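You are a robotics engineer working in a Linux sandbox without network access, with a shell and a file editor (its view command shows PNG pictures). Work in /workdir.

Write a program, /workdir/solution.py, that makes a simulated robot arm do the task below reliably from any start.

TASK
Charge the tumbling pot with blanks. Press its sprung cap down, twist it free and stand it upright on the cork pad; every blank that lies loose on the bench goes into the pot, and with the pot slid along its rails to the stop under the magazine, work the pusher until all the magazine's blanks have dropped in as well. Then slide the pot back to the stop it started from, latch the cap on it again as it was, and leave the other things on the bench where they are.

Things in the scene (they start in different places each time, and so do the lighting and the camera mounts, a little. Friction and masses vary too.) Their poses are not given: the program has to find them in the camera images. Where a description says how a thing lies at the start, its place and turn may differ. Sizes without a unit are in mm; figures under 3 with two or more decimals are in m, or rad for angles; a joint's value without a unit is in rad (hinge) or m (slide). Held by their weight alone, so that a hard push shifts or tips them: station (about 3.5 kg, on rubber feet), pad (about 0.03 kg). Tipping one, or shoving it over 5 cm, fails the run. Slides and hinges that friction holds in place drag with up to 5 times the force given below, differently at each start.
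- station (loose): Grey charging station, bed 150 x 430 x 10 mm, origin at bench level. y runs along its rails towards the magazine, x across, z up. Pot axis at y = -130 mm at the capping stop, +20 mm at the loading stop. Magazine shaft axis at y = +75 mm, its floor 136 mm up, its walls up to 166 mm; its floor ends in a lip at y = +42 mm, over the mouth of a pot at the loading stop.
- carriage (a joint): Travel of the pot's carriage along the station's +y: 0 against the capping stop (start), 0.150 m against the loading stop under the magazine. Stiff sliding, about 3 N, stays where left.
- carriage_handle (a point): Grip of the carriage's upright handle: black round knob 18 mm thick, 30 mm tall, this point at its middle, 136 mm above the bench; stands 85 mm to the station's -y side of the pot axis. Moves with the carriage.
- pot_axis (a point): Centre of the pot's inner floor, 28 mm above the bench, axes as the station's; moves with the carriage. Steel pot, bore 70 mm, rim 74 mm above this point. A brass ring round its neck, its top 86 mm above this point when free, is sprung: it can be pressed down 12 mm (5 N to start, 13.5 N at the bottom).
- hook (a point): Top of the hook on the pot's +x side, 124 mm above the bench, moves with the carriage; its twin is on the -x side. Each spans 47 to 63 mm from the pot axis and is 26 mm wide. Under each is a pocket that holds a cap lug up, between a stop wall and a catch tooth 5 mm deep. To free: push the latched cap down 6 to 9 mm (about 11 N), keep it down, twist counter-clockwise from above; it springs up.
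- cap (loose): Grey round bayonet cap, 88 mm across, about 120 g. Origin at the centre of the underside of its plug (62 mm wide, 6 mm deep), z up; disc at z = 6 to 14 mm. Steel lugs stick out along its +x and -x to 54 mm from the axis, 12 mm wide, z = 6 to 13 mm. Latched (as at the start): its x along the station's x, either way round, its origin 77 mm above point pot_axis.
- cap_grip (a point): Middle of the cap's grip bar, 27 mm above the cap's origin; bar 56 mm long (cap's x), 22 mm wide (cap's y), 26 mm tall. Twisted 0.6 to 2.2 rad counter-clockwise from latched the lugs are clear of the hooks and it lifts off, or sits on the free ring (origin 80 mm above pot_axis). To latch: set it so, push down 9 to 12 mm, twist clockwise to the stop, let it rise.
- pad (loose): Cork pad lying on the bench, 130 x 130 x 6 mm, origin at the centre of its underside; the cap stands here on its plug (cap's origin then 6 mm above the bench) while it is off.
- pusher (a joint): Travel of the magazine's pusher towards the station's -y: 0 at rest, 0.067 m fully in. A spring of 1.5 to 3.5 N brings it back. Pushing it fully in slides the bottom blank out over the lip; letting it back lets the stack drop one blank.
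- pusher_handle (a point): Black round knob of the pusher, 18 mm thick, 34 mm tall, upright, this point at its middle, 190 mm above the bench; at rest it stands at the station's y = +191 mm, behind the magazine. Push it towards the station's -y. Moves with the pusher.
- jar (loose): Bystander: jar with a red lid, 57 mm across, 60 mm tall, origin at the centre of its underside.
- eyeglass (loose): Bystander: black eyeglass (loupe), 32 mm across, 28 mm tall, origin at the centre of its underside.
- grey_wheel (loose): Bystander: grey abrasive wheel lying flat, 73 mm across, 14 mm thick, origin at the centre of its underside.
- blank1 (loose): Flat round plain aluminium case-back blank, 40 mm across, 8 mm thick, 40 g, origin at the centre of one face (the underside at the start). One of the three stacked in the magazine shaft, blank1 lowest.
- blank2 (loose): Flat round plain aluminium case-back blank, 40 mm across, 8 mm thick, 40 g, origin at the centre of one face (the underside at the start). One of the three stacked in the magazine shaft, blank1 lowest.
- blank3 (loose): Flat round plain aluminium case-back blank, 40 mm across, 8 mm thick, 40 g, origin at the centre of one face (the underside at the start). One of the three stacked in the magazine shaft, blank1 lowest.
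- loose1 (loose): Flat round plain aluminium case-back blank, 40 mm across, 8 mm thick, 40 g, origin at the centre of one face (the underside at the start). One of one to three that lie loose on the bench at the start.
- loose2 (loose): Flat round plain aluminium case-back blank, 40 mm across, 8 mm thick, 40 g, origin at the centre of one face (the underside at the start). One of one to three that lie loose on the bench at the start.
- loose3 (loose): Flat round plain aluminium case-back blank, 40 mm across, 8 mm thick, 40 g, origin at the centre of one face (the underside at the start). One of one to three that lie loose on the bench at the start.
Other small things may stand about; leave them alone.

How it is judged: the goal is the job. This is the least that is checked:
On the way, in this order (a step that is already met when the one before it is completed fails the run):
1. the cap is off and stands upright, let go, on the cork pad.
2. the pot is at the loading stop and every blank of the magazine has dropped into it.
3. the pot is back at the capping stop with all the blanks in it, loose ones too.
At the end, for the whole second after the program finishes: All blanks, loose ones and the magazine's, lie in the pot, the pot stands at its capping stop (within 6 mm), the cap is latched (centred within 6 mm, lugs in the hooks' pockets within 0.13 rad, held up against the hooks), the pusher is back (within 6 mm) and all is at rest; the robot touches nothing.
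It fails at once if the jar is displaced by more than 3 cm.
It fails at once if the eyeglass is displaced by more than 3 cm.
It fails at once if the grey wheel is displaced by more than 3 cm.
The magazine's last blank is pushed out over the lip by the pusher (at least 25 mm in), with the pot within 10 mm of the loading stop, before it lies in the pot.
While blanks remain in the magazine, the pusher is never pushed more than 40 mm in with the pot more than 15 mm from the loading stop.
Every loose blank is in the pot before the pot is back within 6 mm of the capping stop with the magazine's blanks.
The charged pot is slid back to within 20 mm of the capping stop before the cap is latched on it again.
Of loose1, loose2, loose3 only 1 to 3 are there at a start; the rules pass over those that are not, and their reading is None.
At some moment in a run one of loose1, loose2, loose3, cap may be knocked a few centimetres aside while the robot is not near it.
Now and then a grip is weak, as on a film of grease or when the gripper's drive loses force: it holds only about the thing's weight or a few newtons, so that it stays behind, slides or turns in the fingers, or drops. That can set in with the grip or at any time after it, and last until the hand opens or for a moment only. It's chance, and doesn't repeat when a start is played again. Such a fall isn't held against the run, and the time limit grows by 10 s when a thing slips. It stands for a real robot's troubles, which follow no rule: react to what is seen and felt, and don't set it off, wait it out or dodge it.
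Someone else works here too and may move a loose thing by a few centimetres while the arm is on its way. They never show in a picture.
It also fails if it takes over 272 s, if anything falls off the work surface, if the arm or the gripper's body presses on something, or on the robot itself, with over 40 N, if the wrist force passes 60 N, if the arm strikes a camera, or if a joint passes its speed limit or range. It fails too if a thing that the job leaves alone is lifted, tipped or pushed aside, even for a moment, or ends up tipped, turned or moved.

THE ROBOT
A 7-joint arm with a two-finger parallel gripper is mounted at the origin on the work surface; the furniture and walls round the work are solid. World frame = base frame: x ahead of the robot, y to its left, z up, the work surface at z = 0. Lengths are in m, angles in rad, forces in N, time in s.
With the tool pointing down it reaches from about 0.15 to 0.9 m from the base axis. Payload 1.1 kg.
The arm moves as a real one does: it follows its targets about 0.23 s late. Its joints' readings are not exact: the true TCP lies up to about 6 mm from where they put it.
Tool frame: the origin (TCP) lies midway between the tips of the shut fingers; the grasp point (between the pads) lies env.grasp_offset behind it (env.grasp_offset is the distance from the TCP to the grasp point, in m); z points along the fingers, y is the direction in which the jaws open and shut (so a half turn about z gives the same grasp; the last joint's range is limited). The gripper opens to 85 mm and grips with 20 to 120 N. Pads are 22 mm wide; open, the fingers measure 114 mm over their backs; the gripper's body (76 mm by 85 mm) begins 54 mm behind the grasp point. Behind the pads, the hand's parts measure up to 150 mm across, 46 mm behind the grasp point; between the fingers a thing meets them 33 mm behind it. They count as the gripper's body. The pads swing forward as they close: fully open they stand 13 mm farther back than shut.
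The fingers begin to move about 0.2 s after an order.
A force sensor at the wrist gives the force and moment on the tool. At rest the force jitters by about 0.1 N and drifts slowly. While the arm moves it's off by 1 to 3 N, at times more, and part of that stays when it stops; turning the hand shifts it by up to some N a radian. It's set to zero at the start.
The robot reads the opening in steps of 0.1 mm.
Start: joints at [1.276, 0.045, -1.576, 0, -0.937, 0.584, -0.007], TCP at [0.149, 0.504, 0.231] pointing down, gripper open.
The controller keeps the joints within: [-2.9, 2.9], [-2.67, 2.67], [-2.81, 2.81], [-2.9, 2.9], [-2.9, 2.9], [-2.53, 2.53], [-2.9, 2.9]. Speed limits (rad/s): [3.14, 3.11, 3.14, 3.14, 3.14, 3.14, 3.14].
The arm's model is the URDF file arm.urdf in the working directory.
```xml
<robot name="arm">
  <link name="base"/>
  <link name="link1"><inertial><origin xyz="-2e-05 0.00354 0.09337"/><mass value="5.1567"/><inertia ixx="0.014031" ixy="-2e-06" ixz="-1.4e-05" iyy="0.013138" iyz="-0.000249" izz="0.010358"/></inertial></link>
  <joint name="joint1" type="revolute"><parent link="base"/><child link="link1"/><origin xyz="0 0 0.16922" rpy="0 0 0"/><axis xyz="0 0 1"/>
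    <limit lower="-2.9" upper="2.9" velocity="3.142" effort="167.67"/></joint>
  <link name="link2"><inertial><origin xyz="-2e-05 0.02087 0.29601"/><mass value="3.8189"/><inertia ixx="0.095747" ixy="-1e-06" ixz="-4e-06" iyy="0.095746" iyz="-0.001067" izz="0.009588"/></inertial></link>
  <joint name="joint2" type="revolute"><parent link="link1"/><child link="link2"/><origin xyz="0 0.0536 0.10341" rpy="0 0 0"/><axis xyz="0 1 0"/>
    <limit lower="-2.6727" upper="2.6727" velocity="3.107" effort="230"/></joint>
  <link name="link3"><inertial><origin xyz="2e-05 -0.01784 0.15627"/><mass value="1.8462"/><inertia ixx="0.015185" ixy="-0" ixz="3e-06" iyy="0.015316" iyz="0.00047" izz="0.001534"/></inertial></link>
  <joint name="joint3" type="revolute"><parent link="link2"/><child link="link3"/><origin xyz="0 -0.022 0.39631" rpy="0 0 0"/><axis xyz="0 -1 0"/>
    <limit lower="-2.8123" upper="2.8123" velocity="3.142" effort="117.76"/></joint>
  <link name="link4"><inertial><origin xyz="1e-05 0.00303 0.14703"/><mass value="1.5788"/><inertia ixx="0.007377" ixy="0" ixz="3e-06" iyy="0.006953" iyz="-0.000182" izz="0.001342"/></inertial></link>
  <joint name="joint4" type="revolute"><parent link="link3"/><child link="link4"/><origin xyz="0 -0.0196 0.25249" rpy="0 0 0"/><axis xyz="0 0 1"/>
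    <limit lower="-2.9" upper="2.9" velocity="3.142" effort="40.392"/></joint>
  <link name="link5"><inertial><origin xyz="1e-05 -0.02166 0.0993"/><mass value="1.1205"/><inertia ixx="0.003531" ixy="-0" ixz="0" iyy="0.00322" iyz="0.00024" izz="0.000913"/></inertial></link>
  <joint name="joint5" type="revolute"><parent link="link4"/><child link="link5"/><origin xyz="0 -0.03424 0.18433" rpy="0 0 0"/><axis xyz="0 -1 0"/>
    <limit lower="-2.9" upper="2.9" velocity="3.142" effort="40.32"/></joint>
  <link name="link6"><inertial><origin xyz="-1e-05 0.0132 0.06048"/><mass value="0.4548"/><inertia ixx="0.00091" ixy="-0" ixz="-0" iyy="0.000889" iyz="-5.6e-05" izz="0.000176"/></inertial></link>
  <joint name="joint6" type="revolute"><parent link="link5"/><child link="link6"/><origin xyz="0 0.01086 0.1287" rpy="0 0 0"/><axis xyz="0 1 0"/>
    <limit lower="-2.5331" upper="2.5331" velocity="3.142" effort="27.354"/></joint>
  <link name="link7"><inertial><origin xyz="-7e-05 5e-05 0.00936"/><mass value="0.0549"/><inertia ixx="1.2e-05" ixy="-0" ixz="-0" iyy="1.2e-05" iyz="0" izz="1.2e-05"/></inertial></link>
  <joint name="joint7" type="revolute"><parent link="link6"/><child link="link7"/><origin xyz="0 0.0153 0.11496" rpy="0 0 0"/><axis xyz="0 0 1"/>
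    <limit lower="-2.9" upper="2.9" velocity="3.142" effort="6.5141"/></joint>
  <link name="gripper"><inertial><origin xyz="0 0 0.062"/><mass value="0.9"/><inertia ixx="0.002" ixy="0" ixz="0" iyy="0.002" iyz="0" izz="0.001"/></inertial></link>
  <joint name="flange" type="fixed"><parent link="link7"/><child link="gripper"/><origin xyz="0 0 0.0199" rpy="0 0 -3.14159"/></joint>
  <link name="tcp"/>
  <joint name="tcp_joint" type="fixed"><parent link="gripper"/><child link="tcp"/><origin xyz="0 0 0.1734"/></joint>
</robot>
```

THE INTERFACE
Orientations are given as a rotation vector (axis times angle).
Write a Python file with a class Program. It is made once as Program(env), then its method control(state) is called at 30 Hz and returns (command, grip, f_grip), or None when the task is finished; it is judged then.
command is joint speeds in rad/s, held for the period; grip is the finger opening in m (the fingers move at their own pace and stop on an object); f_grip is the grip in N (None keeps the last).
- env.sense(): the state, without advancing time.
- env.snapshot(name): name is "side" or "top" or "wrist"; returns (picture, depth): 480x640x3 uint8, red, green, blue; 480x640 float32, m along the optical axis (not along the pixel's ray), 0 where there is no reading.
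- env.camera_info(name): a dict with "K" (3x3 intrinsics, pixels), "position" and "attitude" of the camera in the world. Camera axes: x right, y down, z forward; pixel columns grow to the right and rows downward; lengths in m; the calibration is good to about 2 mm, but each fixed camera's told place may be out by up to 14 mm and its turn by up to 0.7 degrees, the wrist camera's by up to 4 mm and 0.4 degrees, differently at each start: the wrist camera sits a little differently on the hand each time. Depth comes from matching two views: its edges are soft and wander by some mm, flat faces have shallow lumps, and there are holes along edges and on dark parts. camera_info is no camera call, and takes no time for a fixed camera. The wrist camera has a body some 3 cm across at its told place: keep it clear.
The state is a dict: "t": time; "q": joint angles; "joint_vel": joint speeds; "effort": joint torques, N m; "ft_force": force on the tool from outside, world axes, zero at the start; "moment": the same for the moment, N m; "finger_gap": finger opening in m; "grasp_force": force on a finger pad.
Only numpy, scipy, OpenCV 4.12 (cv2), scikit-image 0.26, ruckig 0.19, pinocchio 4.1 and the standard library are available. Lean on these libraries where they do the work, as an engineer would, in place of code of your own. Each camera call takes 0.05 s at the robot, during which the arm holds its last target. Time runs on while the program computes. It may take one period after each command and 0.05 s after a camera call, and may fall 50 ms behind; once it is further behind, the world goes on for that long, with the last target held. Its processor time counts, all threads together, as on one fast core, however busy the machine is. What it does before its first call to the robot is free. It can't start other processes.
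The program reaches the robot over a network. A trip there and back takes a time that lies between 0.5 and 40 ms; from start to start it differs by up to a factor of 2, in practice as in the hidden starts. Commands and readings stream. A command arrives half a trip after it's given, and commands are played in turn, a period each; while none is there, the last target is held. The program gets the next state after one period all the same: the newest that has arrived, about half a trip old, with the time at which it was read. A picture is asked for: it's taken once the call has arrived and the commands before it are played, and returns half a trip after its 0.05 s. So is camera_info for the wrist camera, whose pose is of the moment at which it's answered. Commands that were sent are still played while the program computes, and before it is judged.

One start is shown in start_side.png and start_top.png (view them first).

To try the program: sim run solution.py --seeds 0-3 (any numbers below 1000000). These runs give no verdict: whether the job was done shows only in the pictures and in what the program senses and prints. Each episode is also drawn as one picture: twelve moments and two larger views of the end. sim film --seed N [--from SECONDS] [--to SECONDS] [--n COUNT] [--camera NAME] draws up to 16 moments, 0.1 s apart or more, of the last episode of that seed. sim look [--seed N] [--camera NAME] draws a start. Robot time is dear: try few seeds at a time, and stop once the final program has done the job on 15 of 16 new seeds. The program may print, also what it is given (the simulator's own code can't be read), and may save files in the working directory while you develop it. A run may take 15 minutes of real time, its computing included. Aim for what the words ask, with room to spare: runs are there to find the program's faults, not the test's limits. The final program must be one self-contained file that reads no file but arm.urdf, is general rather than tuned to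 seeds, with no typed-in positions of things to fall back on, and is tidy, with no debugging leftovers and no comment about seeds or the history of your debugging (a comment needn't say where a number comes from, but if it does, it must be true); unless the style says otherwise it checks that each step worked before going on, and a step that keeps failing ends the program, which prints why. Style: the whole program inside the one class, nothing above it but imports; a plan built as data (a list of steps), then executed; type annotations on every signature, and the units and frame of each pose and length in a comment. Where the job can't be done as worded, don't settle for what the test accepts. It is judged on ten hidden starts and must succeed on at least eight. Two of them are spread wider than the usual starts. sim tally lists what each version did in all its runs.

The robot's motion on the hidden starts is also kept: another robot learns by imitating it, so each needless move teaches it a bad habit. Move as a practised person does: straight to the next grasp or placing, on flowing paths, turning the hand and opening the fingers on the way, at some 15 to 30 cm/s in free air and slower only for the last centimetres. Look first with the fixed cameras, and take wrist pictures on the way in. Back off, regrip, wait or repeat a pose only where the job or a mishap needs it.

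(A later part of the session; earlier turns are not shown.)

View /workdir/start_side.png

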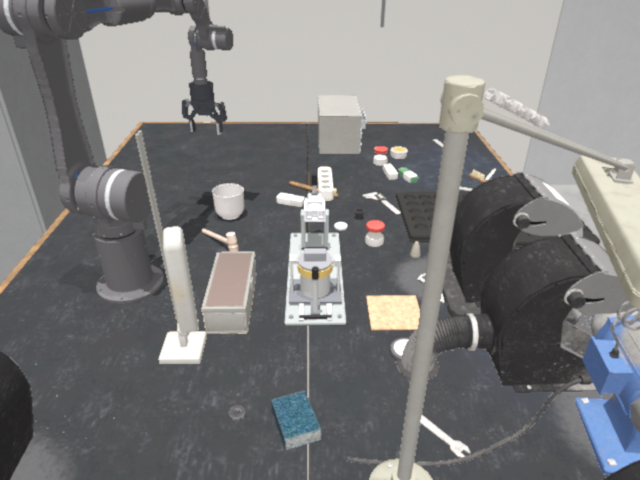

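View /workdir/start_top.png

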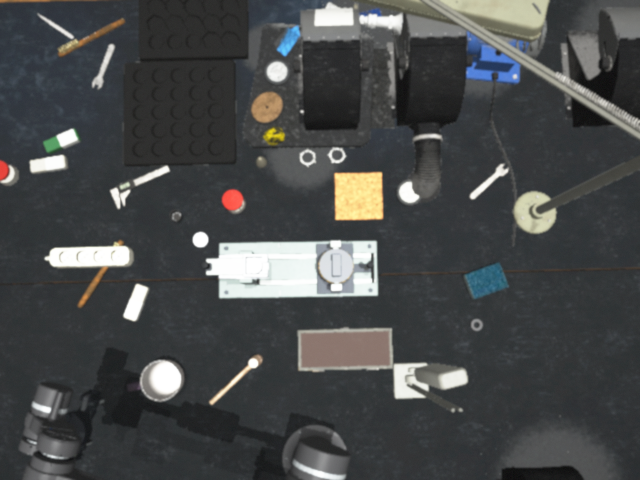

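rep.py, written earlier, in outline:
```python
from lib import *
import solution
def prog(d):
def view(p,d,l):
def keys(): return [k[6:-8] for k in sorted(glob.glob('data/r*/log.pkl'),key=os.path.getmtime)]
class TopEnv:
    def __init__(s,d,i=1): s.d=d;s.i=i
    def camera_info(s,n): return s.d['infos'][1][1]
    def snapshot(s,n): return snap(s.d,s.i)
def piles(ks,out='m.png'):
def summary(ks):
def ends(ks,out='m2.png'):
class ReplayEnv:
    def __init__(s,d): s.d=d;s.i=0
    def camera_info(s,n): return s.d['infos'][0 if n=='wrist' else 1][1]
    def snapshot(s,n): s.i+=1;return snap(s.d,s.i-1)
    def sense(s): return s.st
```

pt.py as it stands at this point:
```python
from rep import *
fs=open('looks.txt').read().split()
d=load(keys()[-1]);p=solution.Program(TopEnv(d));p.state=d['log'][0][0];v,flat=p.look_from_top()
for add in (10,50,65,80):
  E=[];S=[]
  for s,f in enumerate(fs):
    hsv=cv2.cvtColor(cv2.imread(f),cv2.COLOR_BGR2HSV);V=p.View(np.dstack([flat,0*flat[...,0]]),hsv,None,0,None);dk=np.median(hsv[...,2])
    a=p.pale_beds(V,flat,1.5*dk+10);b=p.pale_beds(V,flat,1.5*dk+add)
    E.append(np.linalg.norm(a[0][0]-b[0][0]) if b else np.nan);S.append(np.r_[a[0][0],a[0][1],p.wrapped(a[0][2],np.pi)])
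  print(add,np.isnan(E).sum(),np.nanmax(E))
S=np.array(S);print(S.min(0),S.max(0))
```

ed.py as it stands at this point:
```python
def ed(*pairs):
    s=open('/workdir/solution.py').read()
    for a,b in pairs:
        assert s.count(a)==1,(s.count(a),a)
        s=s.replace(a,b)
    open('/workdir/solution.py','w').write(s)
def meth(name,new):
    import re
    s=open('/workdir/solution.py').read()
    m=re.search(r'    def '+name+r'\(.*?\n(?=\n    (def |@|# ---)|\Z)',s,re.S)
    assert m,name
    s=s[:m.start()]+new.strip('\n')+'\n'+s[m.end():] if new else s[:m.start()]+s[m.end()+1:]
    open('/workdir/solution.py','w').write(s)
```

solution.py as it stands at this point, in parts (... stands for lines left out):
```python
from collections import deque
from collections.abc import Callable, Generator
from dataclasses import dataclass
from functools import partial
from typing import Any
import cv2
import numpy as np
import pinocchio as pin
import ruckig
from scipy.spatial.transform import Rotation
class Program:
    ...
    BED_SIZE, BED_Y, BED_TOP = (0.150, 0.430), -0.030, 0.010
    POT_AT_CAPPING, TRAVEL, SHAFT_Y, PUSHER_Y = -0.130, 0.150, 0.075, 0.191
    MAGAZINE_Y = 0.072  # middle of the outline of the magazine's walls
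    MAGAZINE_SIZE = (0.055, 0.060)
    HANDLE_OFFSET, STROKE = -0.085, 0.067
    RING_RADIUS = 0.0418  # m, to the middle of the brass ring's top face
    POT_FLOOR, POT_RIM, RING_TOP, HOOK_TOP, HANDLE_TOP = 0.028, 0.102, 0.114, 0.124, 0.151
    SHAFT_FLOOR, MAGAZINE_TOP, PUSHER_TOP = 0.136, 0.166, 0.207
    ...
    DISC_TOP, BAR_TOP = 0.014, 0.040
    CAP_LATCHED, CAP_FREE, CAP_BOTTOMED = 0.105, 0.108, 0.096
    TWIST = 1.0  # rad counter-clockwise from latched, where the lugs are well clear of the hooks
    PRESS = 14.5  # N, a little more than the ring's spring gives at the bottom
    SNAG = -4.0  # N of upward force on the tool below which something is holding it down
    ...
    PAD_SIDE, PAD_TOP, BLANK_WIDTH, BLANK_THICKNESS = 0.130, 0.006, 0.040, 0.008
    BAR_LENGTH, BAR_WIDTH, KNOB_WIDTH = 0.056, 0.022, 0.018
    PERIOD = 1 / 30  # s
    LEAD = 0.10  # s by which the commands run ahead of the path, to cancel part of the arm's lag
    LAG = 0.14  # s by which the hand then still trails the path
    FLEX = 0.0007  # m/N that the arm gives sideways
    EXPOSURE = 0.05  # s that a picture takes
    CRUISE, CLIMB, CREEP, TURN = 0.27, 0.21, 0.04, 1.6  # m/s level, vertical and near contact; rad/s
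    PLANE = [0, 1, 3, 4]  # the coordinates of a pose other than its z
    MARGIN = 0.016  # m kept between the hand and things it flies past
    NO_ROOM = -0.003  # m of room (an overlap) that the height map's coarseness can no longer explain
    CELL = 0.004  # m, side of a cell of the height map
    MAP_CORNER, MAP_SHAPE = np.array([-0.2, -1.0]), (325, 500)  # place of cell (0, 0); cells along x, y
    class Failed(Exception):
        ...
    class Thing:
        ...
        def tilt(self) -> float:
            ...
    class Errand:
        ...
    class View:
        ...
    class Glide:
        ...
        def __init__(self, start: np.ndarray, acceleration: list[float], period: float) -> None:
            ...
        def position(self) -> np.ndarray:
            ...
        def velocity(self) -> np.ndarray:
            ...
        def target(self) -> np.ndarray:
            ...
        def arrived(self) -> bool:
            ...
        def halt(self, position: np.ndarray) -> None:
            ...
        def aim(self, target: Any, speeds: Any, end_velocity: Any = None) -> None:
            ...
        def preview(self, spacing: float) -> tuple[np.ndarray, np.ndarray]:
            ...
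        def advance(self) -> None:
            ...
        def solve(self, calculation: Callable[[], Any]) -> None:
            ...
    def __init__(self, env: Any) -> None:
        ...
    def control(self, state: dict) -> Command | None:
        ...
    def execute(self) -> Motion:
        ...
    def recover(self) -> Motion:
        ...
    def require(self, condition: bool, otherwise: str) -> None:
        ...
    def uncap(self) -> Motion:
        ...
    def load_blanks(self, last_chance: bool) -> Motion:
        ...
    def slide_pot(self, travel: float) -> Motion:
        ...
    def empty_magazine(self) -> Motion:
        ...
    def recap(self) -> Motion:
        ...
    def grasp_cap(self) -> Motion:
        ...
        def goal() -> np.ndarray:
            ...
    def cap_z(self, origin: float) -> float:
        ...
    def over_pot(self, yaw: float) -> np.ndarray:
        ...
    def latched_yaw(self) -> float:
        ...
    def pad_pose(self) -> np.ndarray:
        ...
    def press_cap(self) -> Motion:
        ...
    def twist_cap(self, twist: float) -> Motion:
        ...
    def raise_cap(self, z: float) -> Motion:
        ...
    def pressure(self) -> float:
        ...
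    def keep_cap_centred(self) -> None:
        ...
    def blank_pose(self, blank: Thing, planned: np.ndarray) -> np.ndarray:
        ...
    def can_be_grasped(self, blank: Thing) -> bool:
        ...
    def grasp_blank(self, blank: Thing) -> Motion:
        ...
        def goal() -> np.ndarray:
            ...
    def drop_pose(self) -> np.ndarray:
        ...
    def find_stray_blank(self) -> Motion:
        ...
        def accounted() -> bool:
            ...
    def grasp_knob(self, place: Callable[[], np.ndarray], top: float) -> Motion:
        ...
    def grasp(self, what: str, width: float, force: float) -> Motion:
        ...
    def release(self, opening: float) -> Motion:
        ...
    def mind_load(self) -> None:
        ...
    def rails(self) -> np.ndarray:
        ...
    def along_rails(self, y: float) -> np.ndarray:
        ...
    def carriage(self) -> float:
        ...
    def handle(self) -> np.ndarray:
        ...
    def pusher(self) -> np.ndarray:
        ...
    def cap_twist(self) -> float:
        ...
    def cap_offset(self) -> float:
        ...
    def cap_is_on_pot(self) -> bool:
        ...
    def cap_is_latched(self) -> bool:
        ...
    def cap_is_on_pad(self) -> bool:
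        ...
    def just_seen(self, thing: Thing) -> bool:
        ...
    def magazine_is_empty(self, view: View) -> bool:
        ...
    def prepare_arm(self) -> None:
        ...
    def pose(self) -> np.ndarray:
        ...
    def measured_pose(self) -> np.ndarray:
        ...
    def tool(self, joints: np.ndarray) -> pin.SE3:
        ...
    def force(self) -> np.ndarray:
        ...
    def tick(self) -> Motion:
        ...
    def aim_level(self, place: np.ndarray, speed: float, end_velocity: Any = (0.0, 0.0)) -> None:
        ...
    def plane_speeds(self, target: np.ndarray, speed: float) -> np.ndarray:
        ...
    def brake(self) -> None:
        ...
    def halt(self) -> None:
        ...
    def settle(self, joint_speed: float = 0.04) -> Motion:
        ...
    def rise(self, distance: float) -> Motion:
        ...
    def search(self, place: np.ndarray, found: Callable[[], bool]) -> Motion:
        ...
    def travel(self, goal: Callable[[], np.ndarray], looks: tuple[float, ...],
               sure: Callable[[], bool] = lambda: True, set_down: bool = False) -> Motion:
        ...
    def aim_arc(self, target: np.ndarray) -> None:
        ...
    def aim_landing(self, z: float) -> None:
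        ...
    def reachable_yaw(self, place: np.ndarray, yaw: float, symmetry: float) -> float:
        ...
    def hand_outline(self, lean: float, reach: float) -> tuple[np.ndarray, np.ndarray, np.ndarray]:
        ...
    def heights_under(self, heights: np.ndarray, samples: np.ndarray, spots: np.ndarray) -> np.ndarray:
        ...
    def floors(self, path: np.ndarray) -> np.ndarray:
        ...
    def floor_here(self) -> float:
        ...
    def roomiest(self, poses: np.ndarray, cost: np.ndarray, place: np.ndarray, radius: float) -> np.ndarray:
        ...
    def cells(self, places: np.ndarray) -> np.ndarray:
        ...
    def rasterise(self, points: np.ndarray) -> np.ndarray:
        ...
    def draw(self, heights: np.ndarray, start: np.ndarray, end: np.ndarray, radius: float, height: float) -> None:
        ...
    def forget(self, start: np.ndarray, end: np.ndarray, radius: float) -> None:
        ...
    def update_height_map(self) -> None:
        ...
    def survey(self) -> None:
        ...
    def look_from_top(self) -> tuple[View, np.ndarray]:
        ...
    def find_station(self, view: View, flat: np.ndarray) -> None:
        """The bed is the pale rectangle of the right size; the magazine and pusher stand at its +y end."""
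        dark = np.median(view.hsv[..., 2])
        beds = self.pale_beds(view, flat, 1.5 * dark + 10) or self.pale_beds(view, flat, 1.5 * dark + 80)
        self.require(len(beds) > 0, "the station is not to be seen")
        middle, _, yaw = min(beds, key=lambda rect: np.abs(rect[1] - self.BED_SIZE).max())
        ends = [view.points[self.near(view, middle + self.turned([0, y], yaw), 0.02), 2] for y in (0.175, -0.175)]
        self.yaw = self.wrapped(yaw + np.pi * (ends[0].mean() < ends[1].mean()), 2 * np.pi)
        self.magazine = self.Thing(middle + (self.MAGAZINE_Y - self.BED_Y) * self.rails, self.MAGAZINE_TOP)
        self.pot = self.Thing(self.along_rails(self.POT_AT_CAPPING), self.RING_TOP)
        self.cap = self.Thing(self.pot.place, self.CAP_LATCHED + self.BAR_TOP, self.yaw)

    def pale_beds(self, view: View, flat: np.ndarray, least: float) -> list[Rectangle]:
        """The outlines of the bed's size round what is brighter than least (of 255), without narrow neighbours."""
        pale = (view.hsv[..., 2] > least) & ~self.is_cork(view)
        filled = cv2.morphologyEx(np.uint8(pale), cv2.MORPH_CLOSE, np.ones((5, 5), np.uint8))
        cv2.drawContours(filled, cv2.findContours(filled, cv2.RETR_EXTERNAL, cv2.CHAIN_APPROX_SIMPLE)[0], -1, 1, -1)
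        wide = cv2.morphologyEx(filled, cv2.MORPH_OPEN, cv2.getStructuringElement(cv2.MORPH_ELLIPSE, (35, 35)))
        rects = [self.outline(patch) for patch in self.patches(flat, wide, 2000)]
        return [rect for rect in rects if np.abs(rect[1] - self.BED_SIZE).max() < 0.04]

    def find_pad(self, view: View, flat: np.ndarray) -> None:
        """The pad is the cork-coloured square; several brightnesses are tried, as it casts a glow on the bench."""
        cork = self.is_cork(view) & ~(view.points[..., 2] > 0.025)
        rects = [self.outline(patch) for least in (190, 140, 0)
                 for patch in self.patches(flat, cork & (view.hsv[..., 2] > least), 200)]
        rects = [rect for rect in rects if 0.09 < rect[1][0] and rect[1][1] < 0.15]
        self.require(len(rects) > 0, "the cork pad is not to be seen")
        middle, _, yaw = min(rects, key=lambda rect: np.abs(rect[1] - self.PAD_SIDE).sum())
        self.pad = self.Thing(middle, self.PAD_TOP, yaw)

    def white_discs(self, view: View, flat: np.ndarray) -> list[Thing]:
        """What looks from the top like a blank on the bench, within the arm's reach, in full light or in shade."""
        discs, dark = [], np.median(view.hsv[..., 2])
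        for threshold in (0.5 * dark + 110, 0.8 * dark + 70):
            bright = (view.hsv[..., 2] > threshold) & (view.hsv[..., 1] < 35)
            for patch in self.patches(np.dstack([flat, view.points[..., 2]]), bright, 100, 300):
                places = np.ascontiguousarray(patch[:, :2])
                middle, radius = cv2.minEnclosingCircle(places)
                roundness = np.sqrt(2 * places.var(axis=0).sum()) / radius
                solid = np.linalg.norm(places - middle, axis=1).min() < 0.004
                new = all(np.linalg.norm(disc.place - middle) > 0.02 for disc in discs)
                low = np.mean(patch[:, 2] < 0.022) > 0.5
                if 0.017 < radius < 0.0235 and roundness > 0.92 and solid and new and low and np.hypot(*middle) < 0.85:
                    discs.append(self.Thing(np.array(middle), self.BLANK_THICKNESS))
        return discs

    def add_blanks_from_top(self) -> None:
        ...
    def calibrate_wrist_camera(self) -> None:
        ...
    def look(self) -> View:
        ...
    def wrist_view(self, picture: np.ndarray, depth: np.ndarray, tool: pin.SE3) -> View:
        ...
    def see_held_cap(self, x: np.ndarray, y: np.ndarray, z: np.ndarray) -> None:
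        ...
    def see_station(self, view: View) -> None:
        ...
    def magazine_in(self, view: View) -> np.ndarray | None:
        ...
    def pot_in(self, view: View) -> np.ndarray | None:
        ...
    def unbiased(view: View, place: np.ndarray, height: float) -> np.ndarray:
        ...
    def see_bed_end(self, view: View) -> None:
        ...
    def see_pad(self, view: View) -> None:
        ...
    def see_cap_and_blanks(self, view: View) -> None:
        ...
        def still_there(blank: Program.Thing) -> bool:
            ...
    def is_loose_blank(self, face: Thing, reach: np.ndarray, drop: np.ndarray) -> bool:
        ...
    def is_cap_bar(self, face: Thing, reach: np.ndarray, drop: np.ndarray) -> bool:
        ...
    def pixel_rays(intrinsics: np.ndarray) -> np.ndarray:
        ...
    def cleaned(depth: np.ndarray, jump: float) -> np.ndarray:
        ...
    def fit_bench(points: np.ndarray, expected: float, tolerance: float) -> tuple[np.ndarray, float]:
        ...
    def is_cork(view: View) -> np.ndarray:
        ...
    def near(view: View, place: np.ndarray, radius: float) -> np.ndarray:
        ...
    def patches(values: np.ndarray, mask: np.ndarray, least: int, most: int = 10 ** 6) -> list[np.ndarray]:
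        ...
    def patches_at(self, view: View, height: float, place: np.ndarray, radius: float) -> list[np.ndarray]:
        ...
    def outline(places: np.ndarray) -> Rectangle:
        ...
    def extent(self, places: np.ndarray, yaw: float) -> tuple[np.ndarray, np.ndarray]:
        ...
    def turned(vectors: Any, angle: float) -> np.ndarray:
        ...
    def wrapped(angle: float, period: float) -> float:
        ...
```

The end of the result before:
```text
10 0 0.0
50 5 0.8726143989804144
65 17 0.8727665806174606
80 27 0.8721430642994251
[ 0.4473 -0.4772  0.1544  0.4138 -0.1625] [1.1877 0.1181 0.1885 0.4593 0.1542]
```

```bash
cd /workdir && cat > pt.py <<'E'
from rep import *
fs=open('looks.txt').read().split()
d=load(keys()[-1]);p=solution.Program(TopEnv(d));p.state=d['log'][0][0];v,flat=p.look_from_top()
for s,f in enumerate(fs):
    hsv=cv2.cvtColor(cv2.imread(f),cv2.COLOR_BGR2HSV);V=p.View(np.dstack([flat,0*flat[...,0]]),hsv,None,0,None);dk=np.median(hsv[...,2])
    a=p.pale_beds(V,flat,1.5*dk+10)
    if len(a)>1 or abs(a[0][1]-p.BED_SIZE).max()>.015: print(s,[(r[0].round(3),r[1].round(3)) for r in a])
pale=(v.hsv[...,2]>1.5*np.median(v.hsv[...,2])+10)&~p.is_cork(v)
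cv2.imwrite('m.png',np.hstack([snap(d,1)[0][...,::-1],hm(v.points[...,2],-.005,.06),np.dstack([np.uint8(pale)*255]*3)]))
E
python3 pt.py
```

View /workdir/m.png

```text
0 [(array([ 0.489, -0.041]), array([0.159, 0.446]))]
4 [(array([0.565, 0.118]), array([0.161, 0.459]))]
5 [(array([ 1.187, -0.477]), array([0.176, 0.417])), (array([0.459, 0.003]), array([0.156, 0.446]))]
7 [(array([ 0.486, -0.016]), array([0.157, 0.447]))]
9 [(array([ 0.485, -0.041]), array([0.16 , 0.451]))]
10 [(array([0.51 , 0.114]), array([0.155, 0.448]))]
12 [(array([ 0.461, -0.053]), array([0.156, 0.446]))]
20 [(array([0.481, 0.05 ]), array([0.157, 0.446]))]
22 [(array([0.541, 0.055]), array([0.184, 0.452]))]
24 [(array([ 0.476, -0.079]), array([0.157, 0.445]))]
25 [(array([0.494, 0.056]), array([0.158, 0.453]))]
26 [(array([0.494, 0.052]), array([0.158, 0.452]))]
28 [(array([ 0.532, -0.008]), array([0.158, 0.447]))]
30 [(array([ 1.188, -0.444]), array([0.176, 0.414])), (array([ 0.494, -0.065]), array([0.154, 0.44 ]))]
34 [(array([ 0.459, -0.025]), array([0.159, 0.449]))]
36 [(array([ 0.502, -0.037]), array([0.188, 0.442]))]
37 [(array([0.52 , 0.022]), array([0.159, 0.449]))]
38 [(array([0.514, 0.004]), array([0.184, 0.448]))]
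40 [(array([0.469, 0.069]), array([0.157, 0.452]))]
41 [(array([0.461, 0.074]), array([0.157, 0.45 ]))]
42 [(array([ 0.47 , -0.018]), array([0.158, 0.452]))]
45 [(array([0.493, 0.041]), array([0.157, 0.445]))]
47 [(array([0.494, 0.052]), array([0.159, 0.447]))]
```

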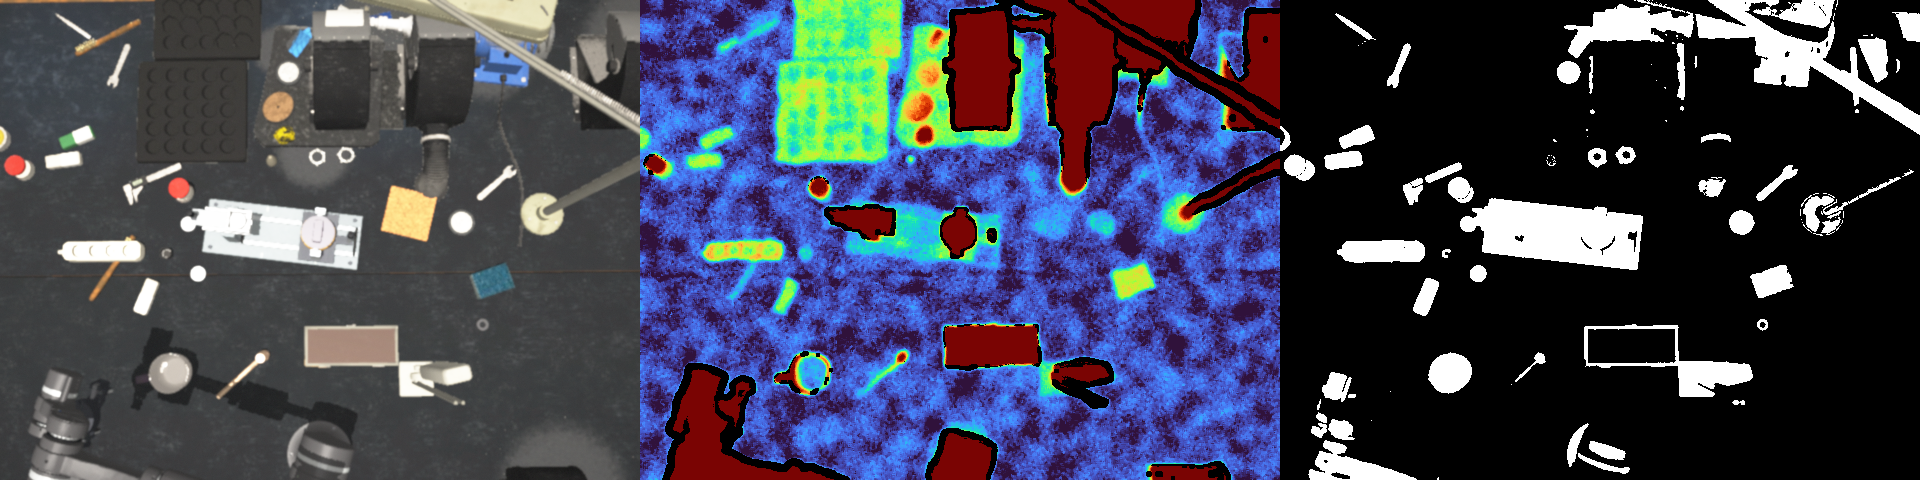

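```bash
cd /workdir && cat > pt.py <<'E'
from rep import *
fs=open('looks.txt').read().split()
d=load(keys()[-1]);p=solution.Program(TopEnv(d));p.state=d['log'][0][0];v,flat=p.look_from_top();R=[]
for s in (22,36,38,4):
    im=cv2.imread(fs[s]);hsv=cv2.cvtColor(im,cv2.COLOR_BGR2HSV);V=p.View(np.dstack([flat,0*flat[...,0]]),hsv,None,0,None);dk=np.median(hsv[...,2])
    R.append(np.hstack([im[130:370,110:470]]+[np.dstack([np.uint8((hsv[...,2]>1.5*dk+a)&~p.is_cork(V))*255]*3)[130:370,110:470] for a in (10,25,40,55)]))
    print([[r[1].round(3) for r in p.pale_beds(V,flat,1.5*dk+a)] for a in (10,25,40,55)])
cv2.imwrite('m.png',np.vstack(R))
E
python3 pt.py
```

View /workdir/m.png

```text
[[array([0.184, 0.452])], [array([0.16 , 0.449])], [array([0.156, 0.448])], [array([0.156, 0.446])]]
[[array([0.188, 0.442])], [array([0.156, 0.441])], [array([0.153, 0.439])], [array([0.153, 0.437])]]
[[array([0.184, 0.448])], [array([0.156, 0.444])], [array([0.155, 0.444])], [array([0.154, 0.411])]]
[[array([0.161, 0.459])], [array([0.161, 0.458])], [array([0.158, 0.455])], [array([0.157, 0.455])]]
```

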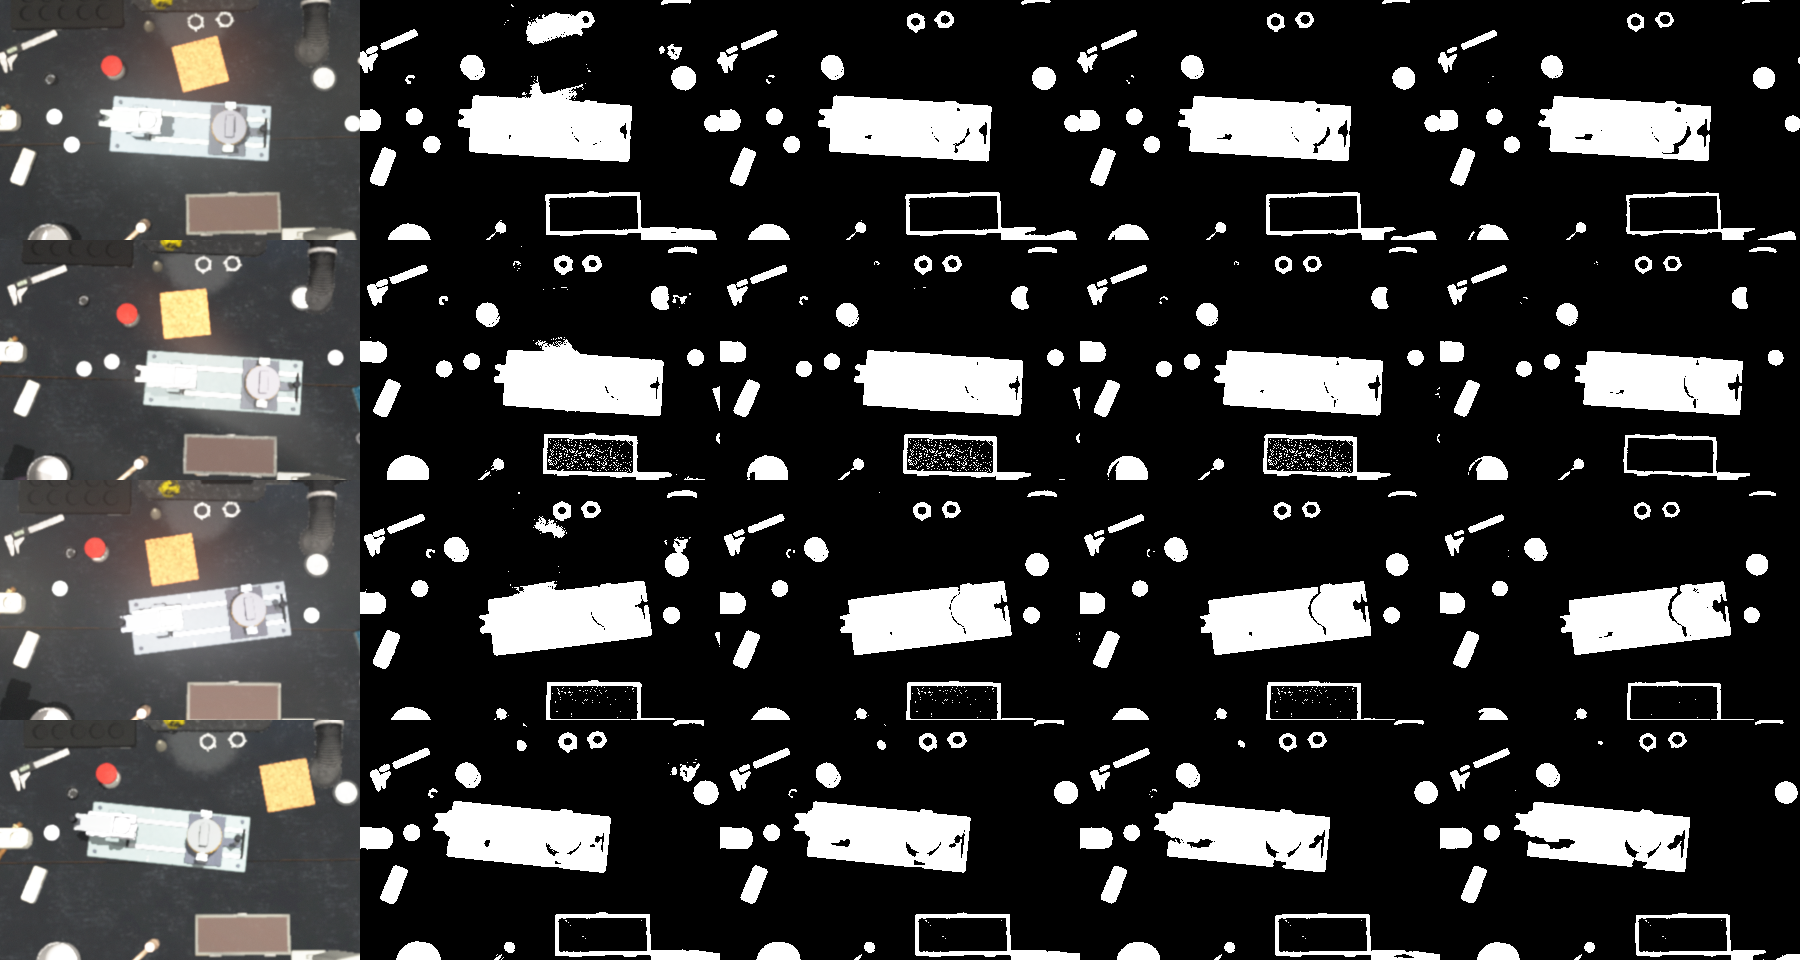

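```bash
cd /workdir && cat > e18.py <<'E'
from ed import *
ed(('''        beds = self.pale_beds(view, flat, 1.5 * dark + 10) or self.pale_beds(view, flat, 1.5 * dark + 80)
        self.require(len(beds) > 0, "the station is not to be seen")
        middle, _, yaw = min(beds, key=lambda rect: np.abs(rect[1] - self.BED_SIZE).max())
''','''        beds = [rect for step in (-5, 10, 25, 40) for rect in self.pale_outlines(view, flat, 1.5 * dark + step)
                if np.abs(rect[1] - self.BED_SIZE).max() < 0.05 and np.linalg.norm(rect[0]) < self.REACH]
        self.require(len(beds) > 0, "the station is not to be seen")
        middle, _, yaw = min(beds, key=lambda rect: np.abs(rect[1] / self.BED_SIZE - 1).sum())
'''),
('''    def pale_beds(self, view: View, flat: np.ndarray, least: float) -> list[Rectangle]:
        """The outlines of the bed's size round what is brighter than least (of 255), without narrow neighbours."""
''','''    def pale_outlines(self, view: View, flat: np.ndarray, least: float) -> list[Rectangle]:
        """The outlines of the wide things that are brighter than least (of 255), without their narrow neighbours."""
'''),
('''        rects = [self.outline(patch) for patch in self.patches(flat, wide, 2000)]
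        return [rect for rect in rects if np.abs(rect[1] - self.BED_SIZE).max() < 0.04]
''','''        return [self.outline(patch) for patch in self.patches(flat, wide, 2000)]
'''),
('''                if 0.017 < radius < 0.0235 and roundness > 0.92 and solid and new and low and np.hypot(*middle) < 0.85:
''','''                in_reach = np.hypot(*middle) < self.REACH
                if 0.017 < radius < 0.0235 and roundness > 0.92 and solid and new and low and in_reach:
'''),
('''        rects = [rect for rect in rects if 0.09 < rect[1][0] and rect[1][1] < 0.15]
''','''        rects = [rect for rect in rects if 0.09 < min(rect[1]) and max(rect[1]) < 0.15]
'''),
('''    FLEX = ''','''    REACH = 0.85  # m from the base axis within which things are looked for
    FLEX = '''))
E
python3 e18.py; for s in $(seq 200 259); do sim look --seed $s --camera top | grep -o '/workdir/pics/[^ ]*png'; done > looks2.txt; wc -l looks2.txt; cat > pt.py <<'E'
from rep import *
import time
fs=open('looks.txt').read().split()+open('looks2.txt').read().split()
d=load(keys()[-1]);p=solution.Program(TopEnv(d));p.state=d['log'][0][0];v,flat=p.look_from_top();T=[]
def px(pl): return tuple(int(a) for a in np.unravel_index(np.linalg.norm(flat-pl,axis=2).argmin(),flat.shape[:2])[::-1])
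for s,f in enumerate(fs):
    im=cv2.imread(f);hsv=cv2.cvtColor(im,cv2.COLOR_BGR2HSV);V=p.View(np.dstack([flat,np.float32(flat[...,1]>0)*.01]),hsv,None,0,None);dk=np.median(hsv[...,2])
    t=time.process_time();p.find_station(V,flat);p.find_pad(V,flat);B=p.white_discs(V,flat);t=time.process_time()-t
    beds=[r for st in (-5,10,25,40) for r in p.pale_outlines(V,flat,1.5*dk+st) if abs(r[1]-p.BED_SIZE).max()<.05 and np.linalg.norm(r[0])<.85];b=min(beds,key=lambda r:abs(r[1]/p.BED_SIZE-1).sum())
    if len(beds)<3 or b[1][0]>.162 or not .425<b[1][1]<.455 or not 1<=len(B)<=3: print(s,len(beds),b[1].round(3),len(B),t)
    if s>=48:
        for x in B: cv2.circle(im,px(x.place),13,(0,0,255),2)
        cv2.circle(im,px(p.pad.place),5,(255,0,0),-1);cv2.line(im,px(p.pot.place),px(p.magazine.place),(0,160,0),2)
        c=cv2.resize(im[140:350,100:540],None,fx=.72,fy=.72,interpolation=cv2.INTER_AREA);cv2.putText(c,str(152+s),(3,12),0,.45,(0,255,255));T.append(c)
cv2.imwrite('m.png',np.vstack([np.hstack(T[i:i+6]) for i in range(0,60,6)]));print(t)
E
python3 pt.py
```

View /workdir/m.png

```text
60 looks2.txt
0 3 [0.157 0.422] 3 0.1269192749999999
3 4 [0.155 0.425] 2 0.11699657200000013
4 4 [0.158 0.455] 1 0.11560859999999984
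15 3 [0.156 0.422] 1 0.1305958829999998
16 3 [0.154 0.424] 2 0.11737505199999987
23 4 [0.155 0.418] 1 0.11331253600000046
30 4 [0.154 0.423] 1 0.11573579000000045
31 4 [0.154 0.416] 3 0.09516549299999966
35 4 [0.156 0.421] 1 0.12642632999999925
37 4 [0.158 0.446] 4 0.1214869409999988
42 4 [0.156 0.424] 4 0.11553165499999984
56 4 [0.152 0.424] 1 0.12333637599999925
59 4 [0.153 0.424] 1 0.0892055359999997
62 4 [0.154 0.419] 3 0.12059243500000072
67 1 [0.156 0.413] 1 0.13365232199999966
68 4 [0.154 0.42 ] 1 0.13331813499999967
69 3 [0.155 0.424] 3 0.1320554240000007
73 4 [0.156 0.418] 2 0.0942321530000001
75 4 [0.154 0.425] 1 0.08614479699999933
96 4 [0.156 0.427] 4 0.12134190000000089
0.11719032599999935
```

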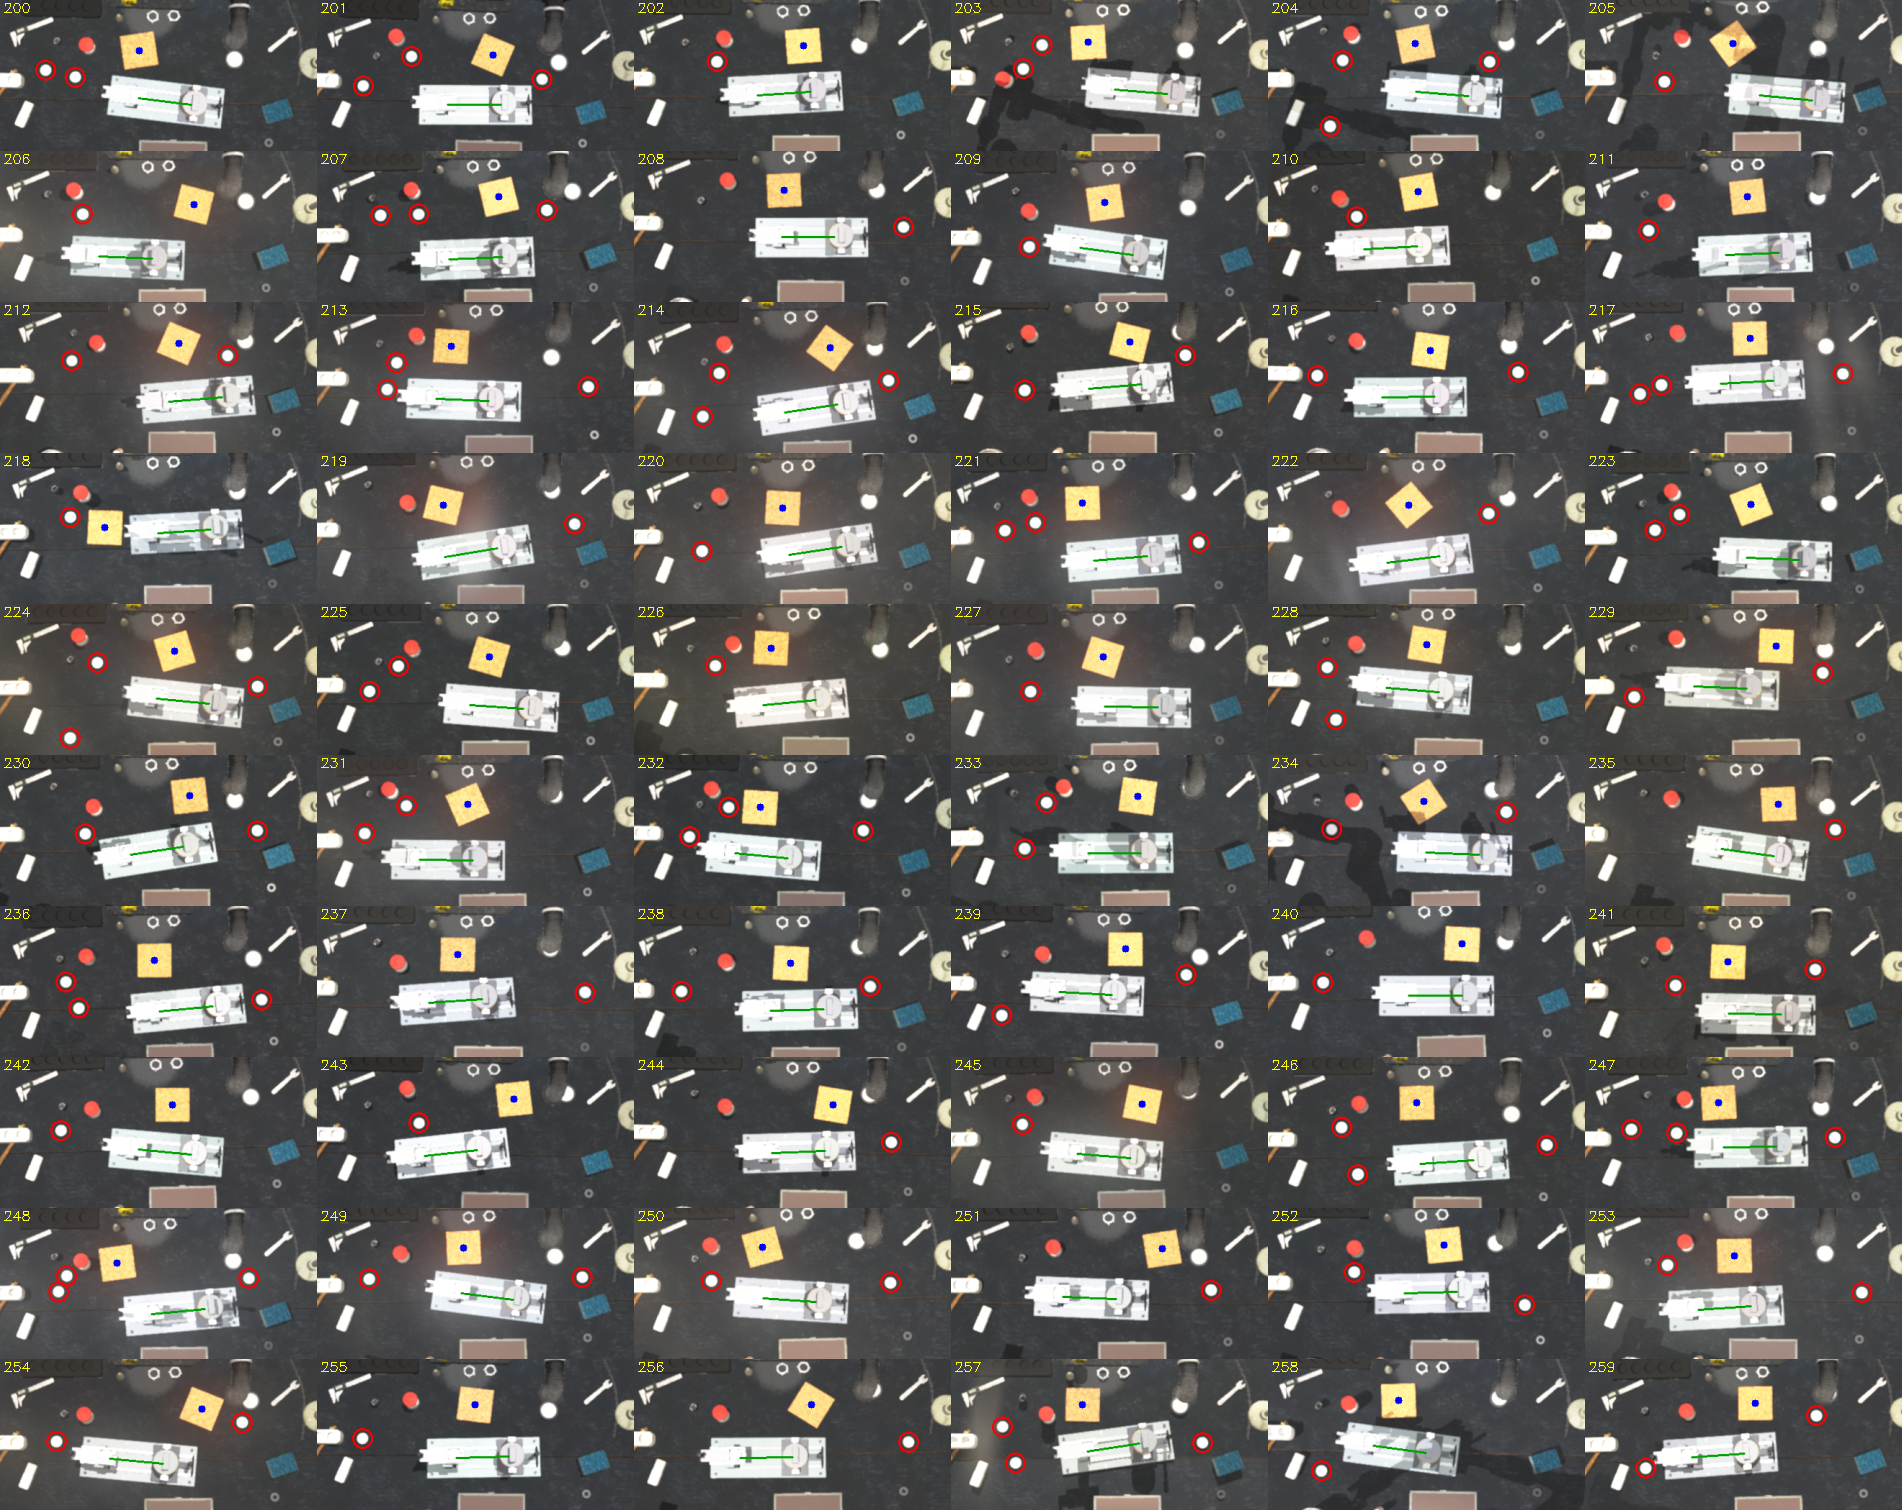

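```bash
cd /workdir && sed -i 's/for step in (-5, 10, 25, 40)/for step in range(-5, 56, 15)/' solution.py && cat > pt2.py <<'E'
from rep import *
fs=open('looks.txt').read().split()+open('looks2.txt').read().split()
d=load(keys()[-1]);p=solution.Program(TopEnv(d));p.state=d['log'][0][0];v,flat=p.look_from_top()
for s in (37,42,96):
    hsv=cv2.cvtColor(cv2.imread(fs[s]),cv2.COLOR_BGR2HSV);print(s,[b.place.round(2) for b in p.white_discs(p.View(np.dstack([flat,0*flat[...,0]]),hsv,None,0,None),flat)],len(p.white_discs(p.View(np.dstack([flat,v.points[...,2]]),hsv,None,0,None),flat)))
E=[]
for k in keys()[1:]:
    d=load(k);p=solution.Program(TopEnv(d));p.state=d['log'][0][0];v,flat=p.look_from_top();p.find_station(v,flat);B=p.white_discs(v,flat);dk=np.median(v.hsv[...,2])
    beds=[r for st in range(-5,56,15) for r in p.pale_outlines(v,flat,1.5*dk+st) if abs(r[1]-p.BED_SIZE).max()<.05 and np.linalg.norm(r[0])<.85];b=min(beds,key=lambda r:abs(r[1]/p.BED_SIZE-1).sum())
    L=[l for l in d['looks'] if l['things']['mag']['seen']>0];m=L[0]['things']['mag']['place']-p.magazine.place
    W=[x['place'] for l in d['looks'] for n,x in l['things'].items() if n[0]=='b' and x['seen']==l['t']]
    R=[p.turned(next((w for w in W if np.linalg.norm(w-x.place-m)<.03),np.nan*m)-x.place-m,-p.yaw) for x in B]
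    print(k[:6],b[1].round(3),'yaw err %.3f'%(p.yaw-d['looks'][-1]['yaw']),(np.array(R)*1e3).round().tolist())
E
python3 pt2.py
```

```text
37 [array([0.64, 0.3 ]), array([ 0.58, -0.33]), array([0.5 , 0.33]), array([0.06, 0.76])] 2
42 [array([0.53, 0.45]), array([ 0.51, -0.32]), array([0.43, 0.36]), array([-0.01,  0.03])] 3
96 [array([0.6 , 0.35]), array([ 0.58, -0.35]), array([0.54, 0.38]), array([-0.03,  0.76])] 3
0.3571 [0.155 0.417] yaw err 0.008 [[1.0, 15.0], [-0.0, 15.0], [1.0, 16.0]]
0.3669 [0.155 0.447] yaw err 0.008 [[-1.0, 10.0]]
0.3431 [0.151 0.437] yaw err 0.017 [[0.0, 2.0]]
0.3446 [0.152 0.443] yaw err 0.006 [[5.0, 4.0], [-0.0, 8.0]]
0.3739 [0.155 0.428] yaw err -0.006 [[5.0, 12.0], [-1.0, 13.0], [-2.0, 13.0]]
0.3433 [0.155 0.429] yaw err 0.011 [[-0.0, 16.0]]
0.3503 [0.155 0.42 ] yaw err -0.002 [[-0.0, 19.0], [2.0, 14.0]]
0.3443 [0.153 0.44 ] yaw err -0.005 [[2.0, 6.0]]
0.3472 [0.154 0.419] yaw err 0.018 [[1.0, 12.0]]
0.3373 [0.157 0.416] yaw err 0.027 [[-1.0, 18.0], [-2.0, 17.0], [-5.0, 14.0]]
0.3676 [0.152 0.439] yaw err -0.006 [[0.0, 4.0], [3.0, 6.0], [-1.0, 3.0]]
0.3714 [0.152 0.44 ] yaw err 0.007 [[1.0, 4.0], [-2.0, 5.0], [1.0, 5.0]]
0.3253 [0.152 0.423] yaw err 0.002 [[-1.0, 13.0], [2.0, 15.0], [-4.0, 15.0]]
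0.3769 [0.152 0.44 ] yaw err 0.006 [[2.0, 5.0], [-2.0, 6.0], [-1.0, 7.0]]
0.3652 [0.154 0.424] yaw err -0.001 [[1.0, 10.0], [-1.0, 12.0], [-1.0, 13.0]]
0.3629 [0.152 0.437] yaw err 0.010 [[1.0, 6.0], [-2.0, 8.0], [4.0, 9.0]]
0.3536 [0.154 0.441] yaw err 0.019 [[-4.0, 1.0], [2.0, 8.0], [5.0, 9.0]]
0.3397 [0.154 0.429] yaw err 0.011 [[-1.0, 9.0]]
0.3476 [0.156 0.431] yaw err 0.013 [[6.0, 10.0], [3.0, 10.0]]
0.3598 [0.153 0.438] yaw err 0.012 [[2.0, 3.0], [1.0, 4.0], [-4.0, 0.0]]
0.3631 [0.154 0.447] yaw err 0.008 [[0.0, 5.0], [0.0, 7.0]]
0.3413 [0.154 0.446] yaw err 0.011 [[-3.0, 8.0]]
```

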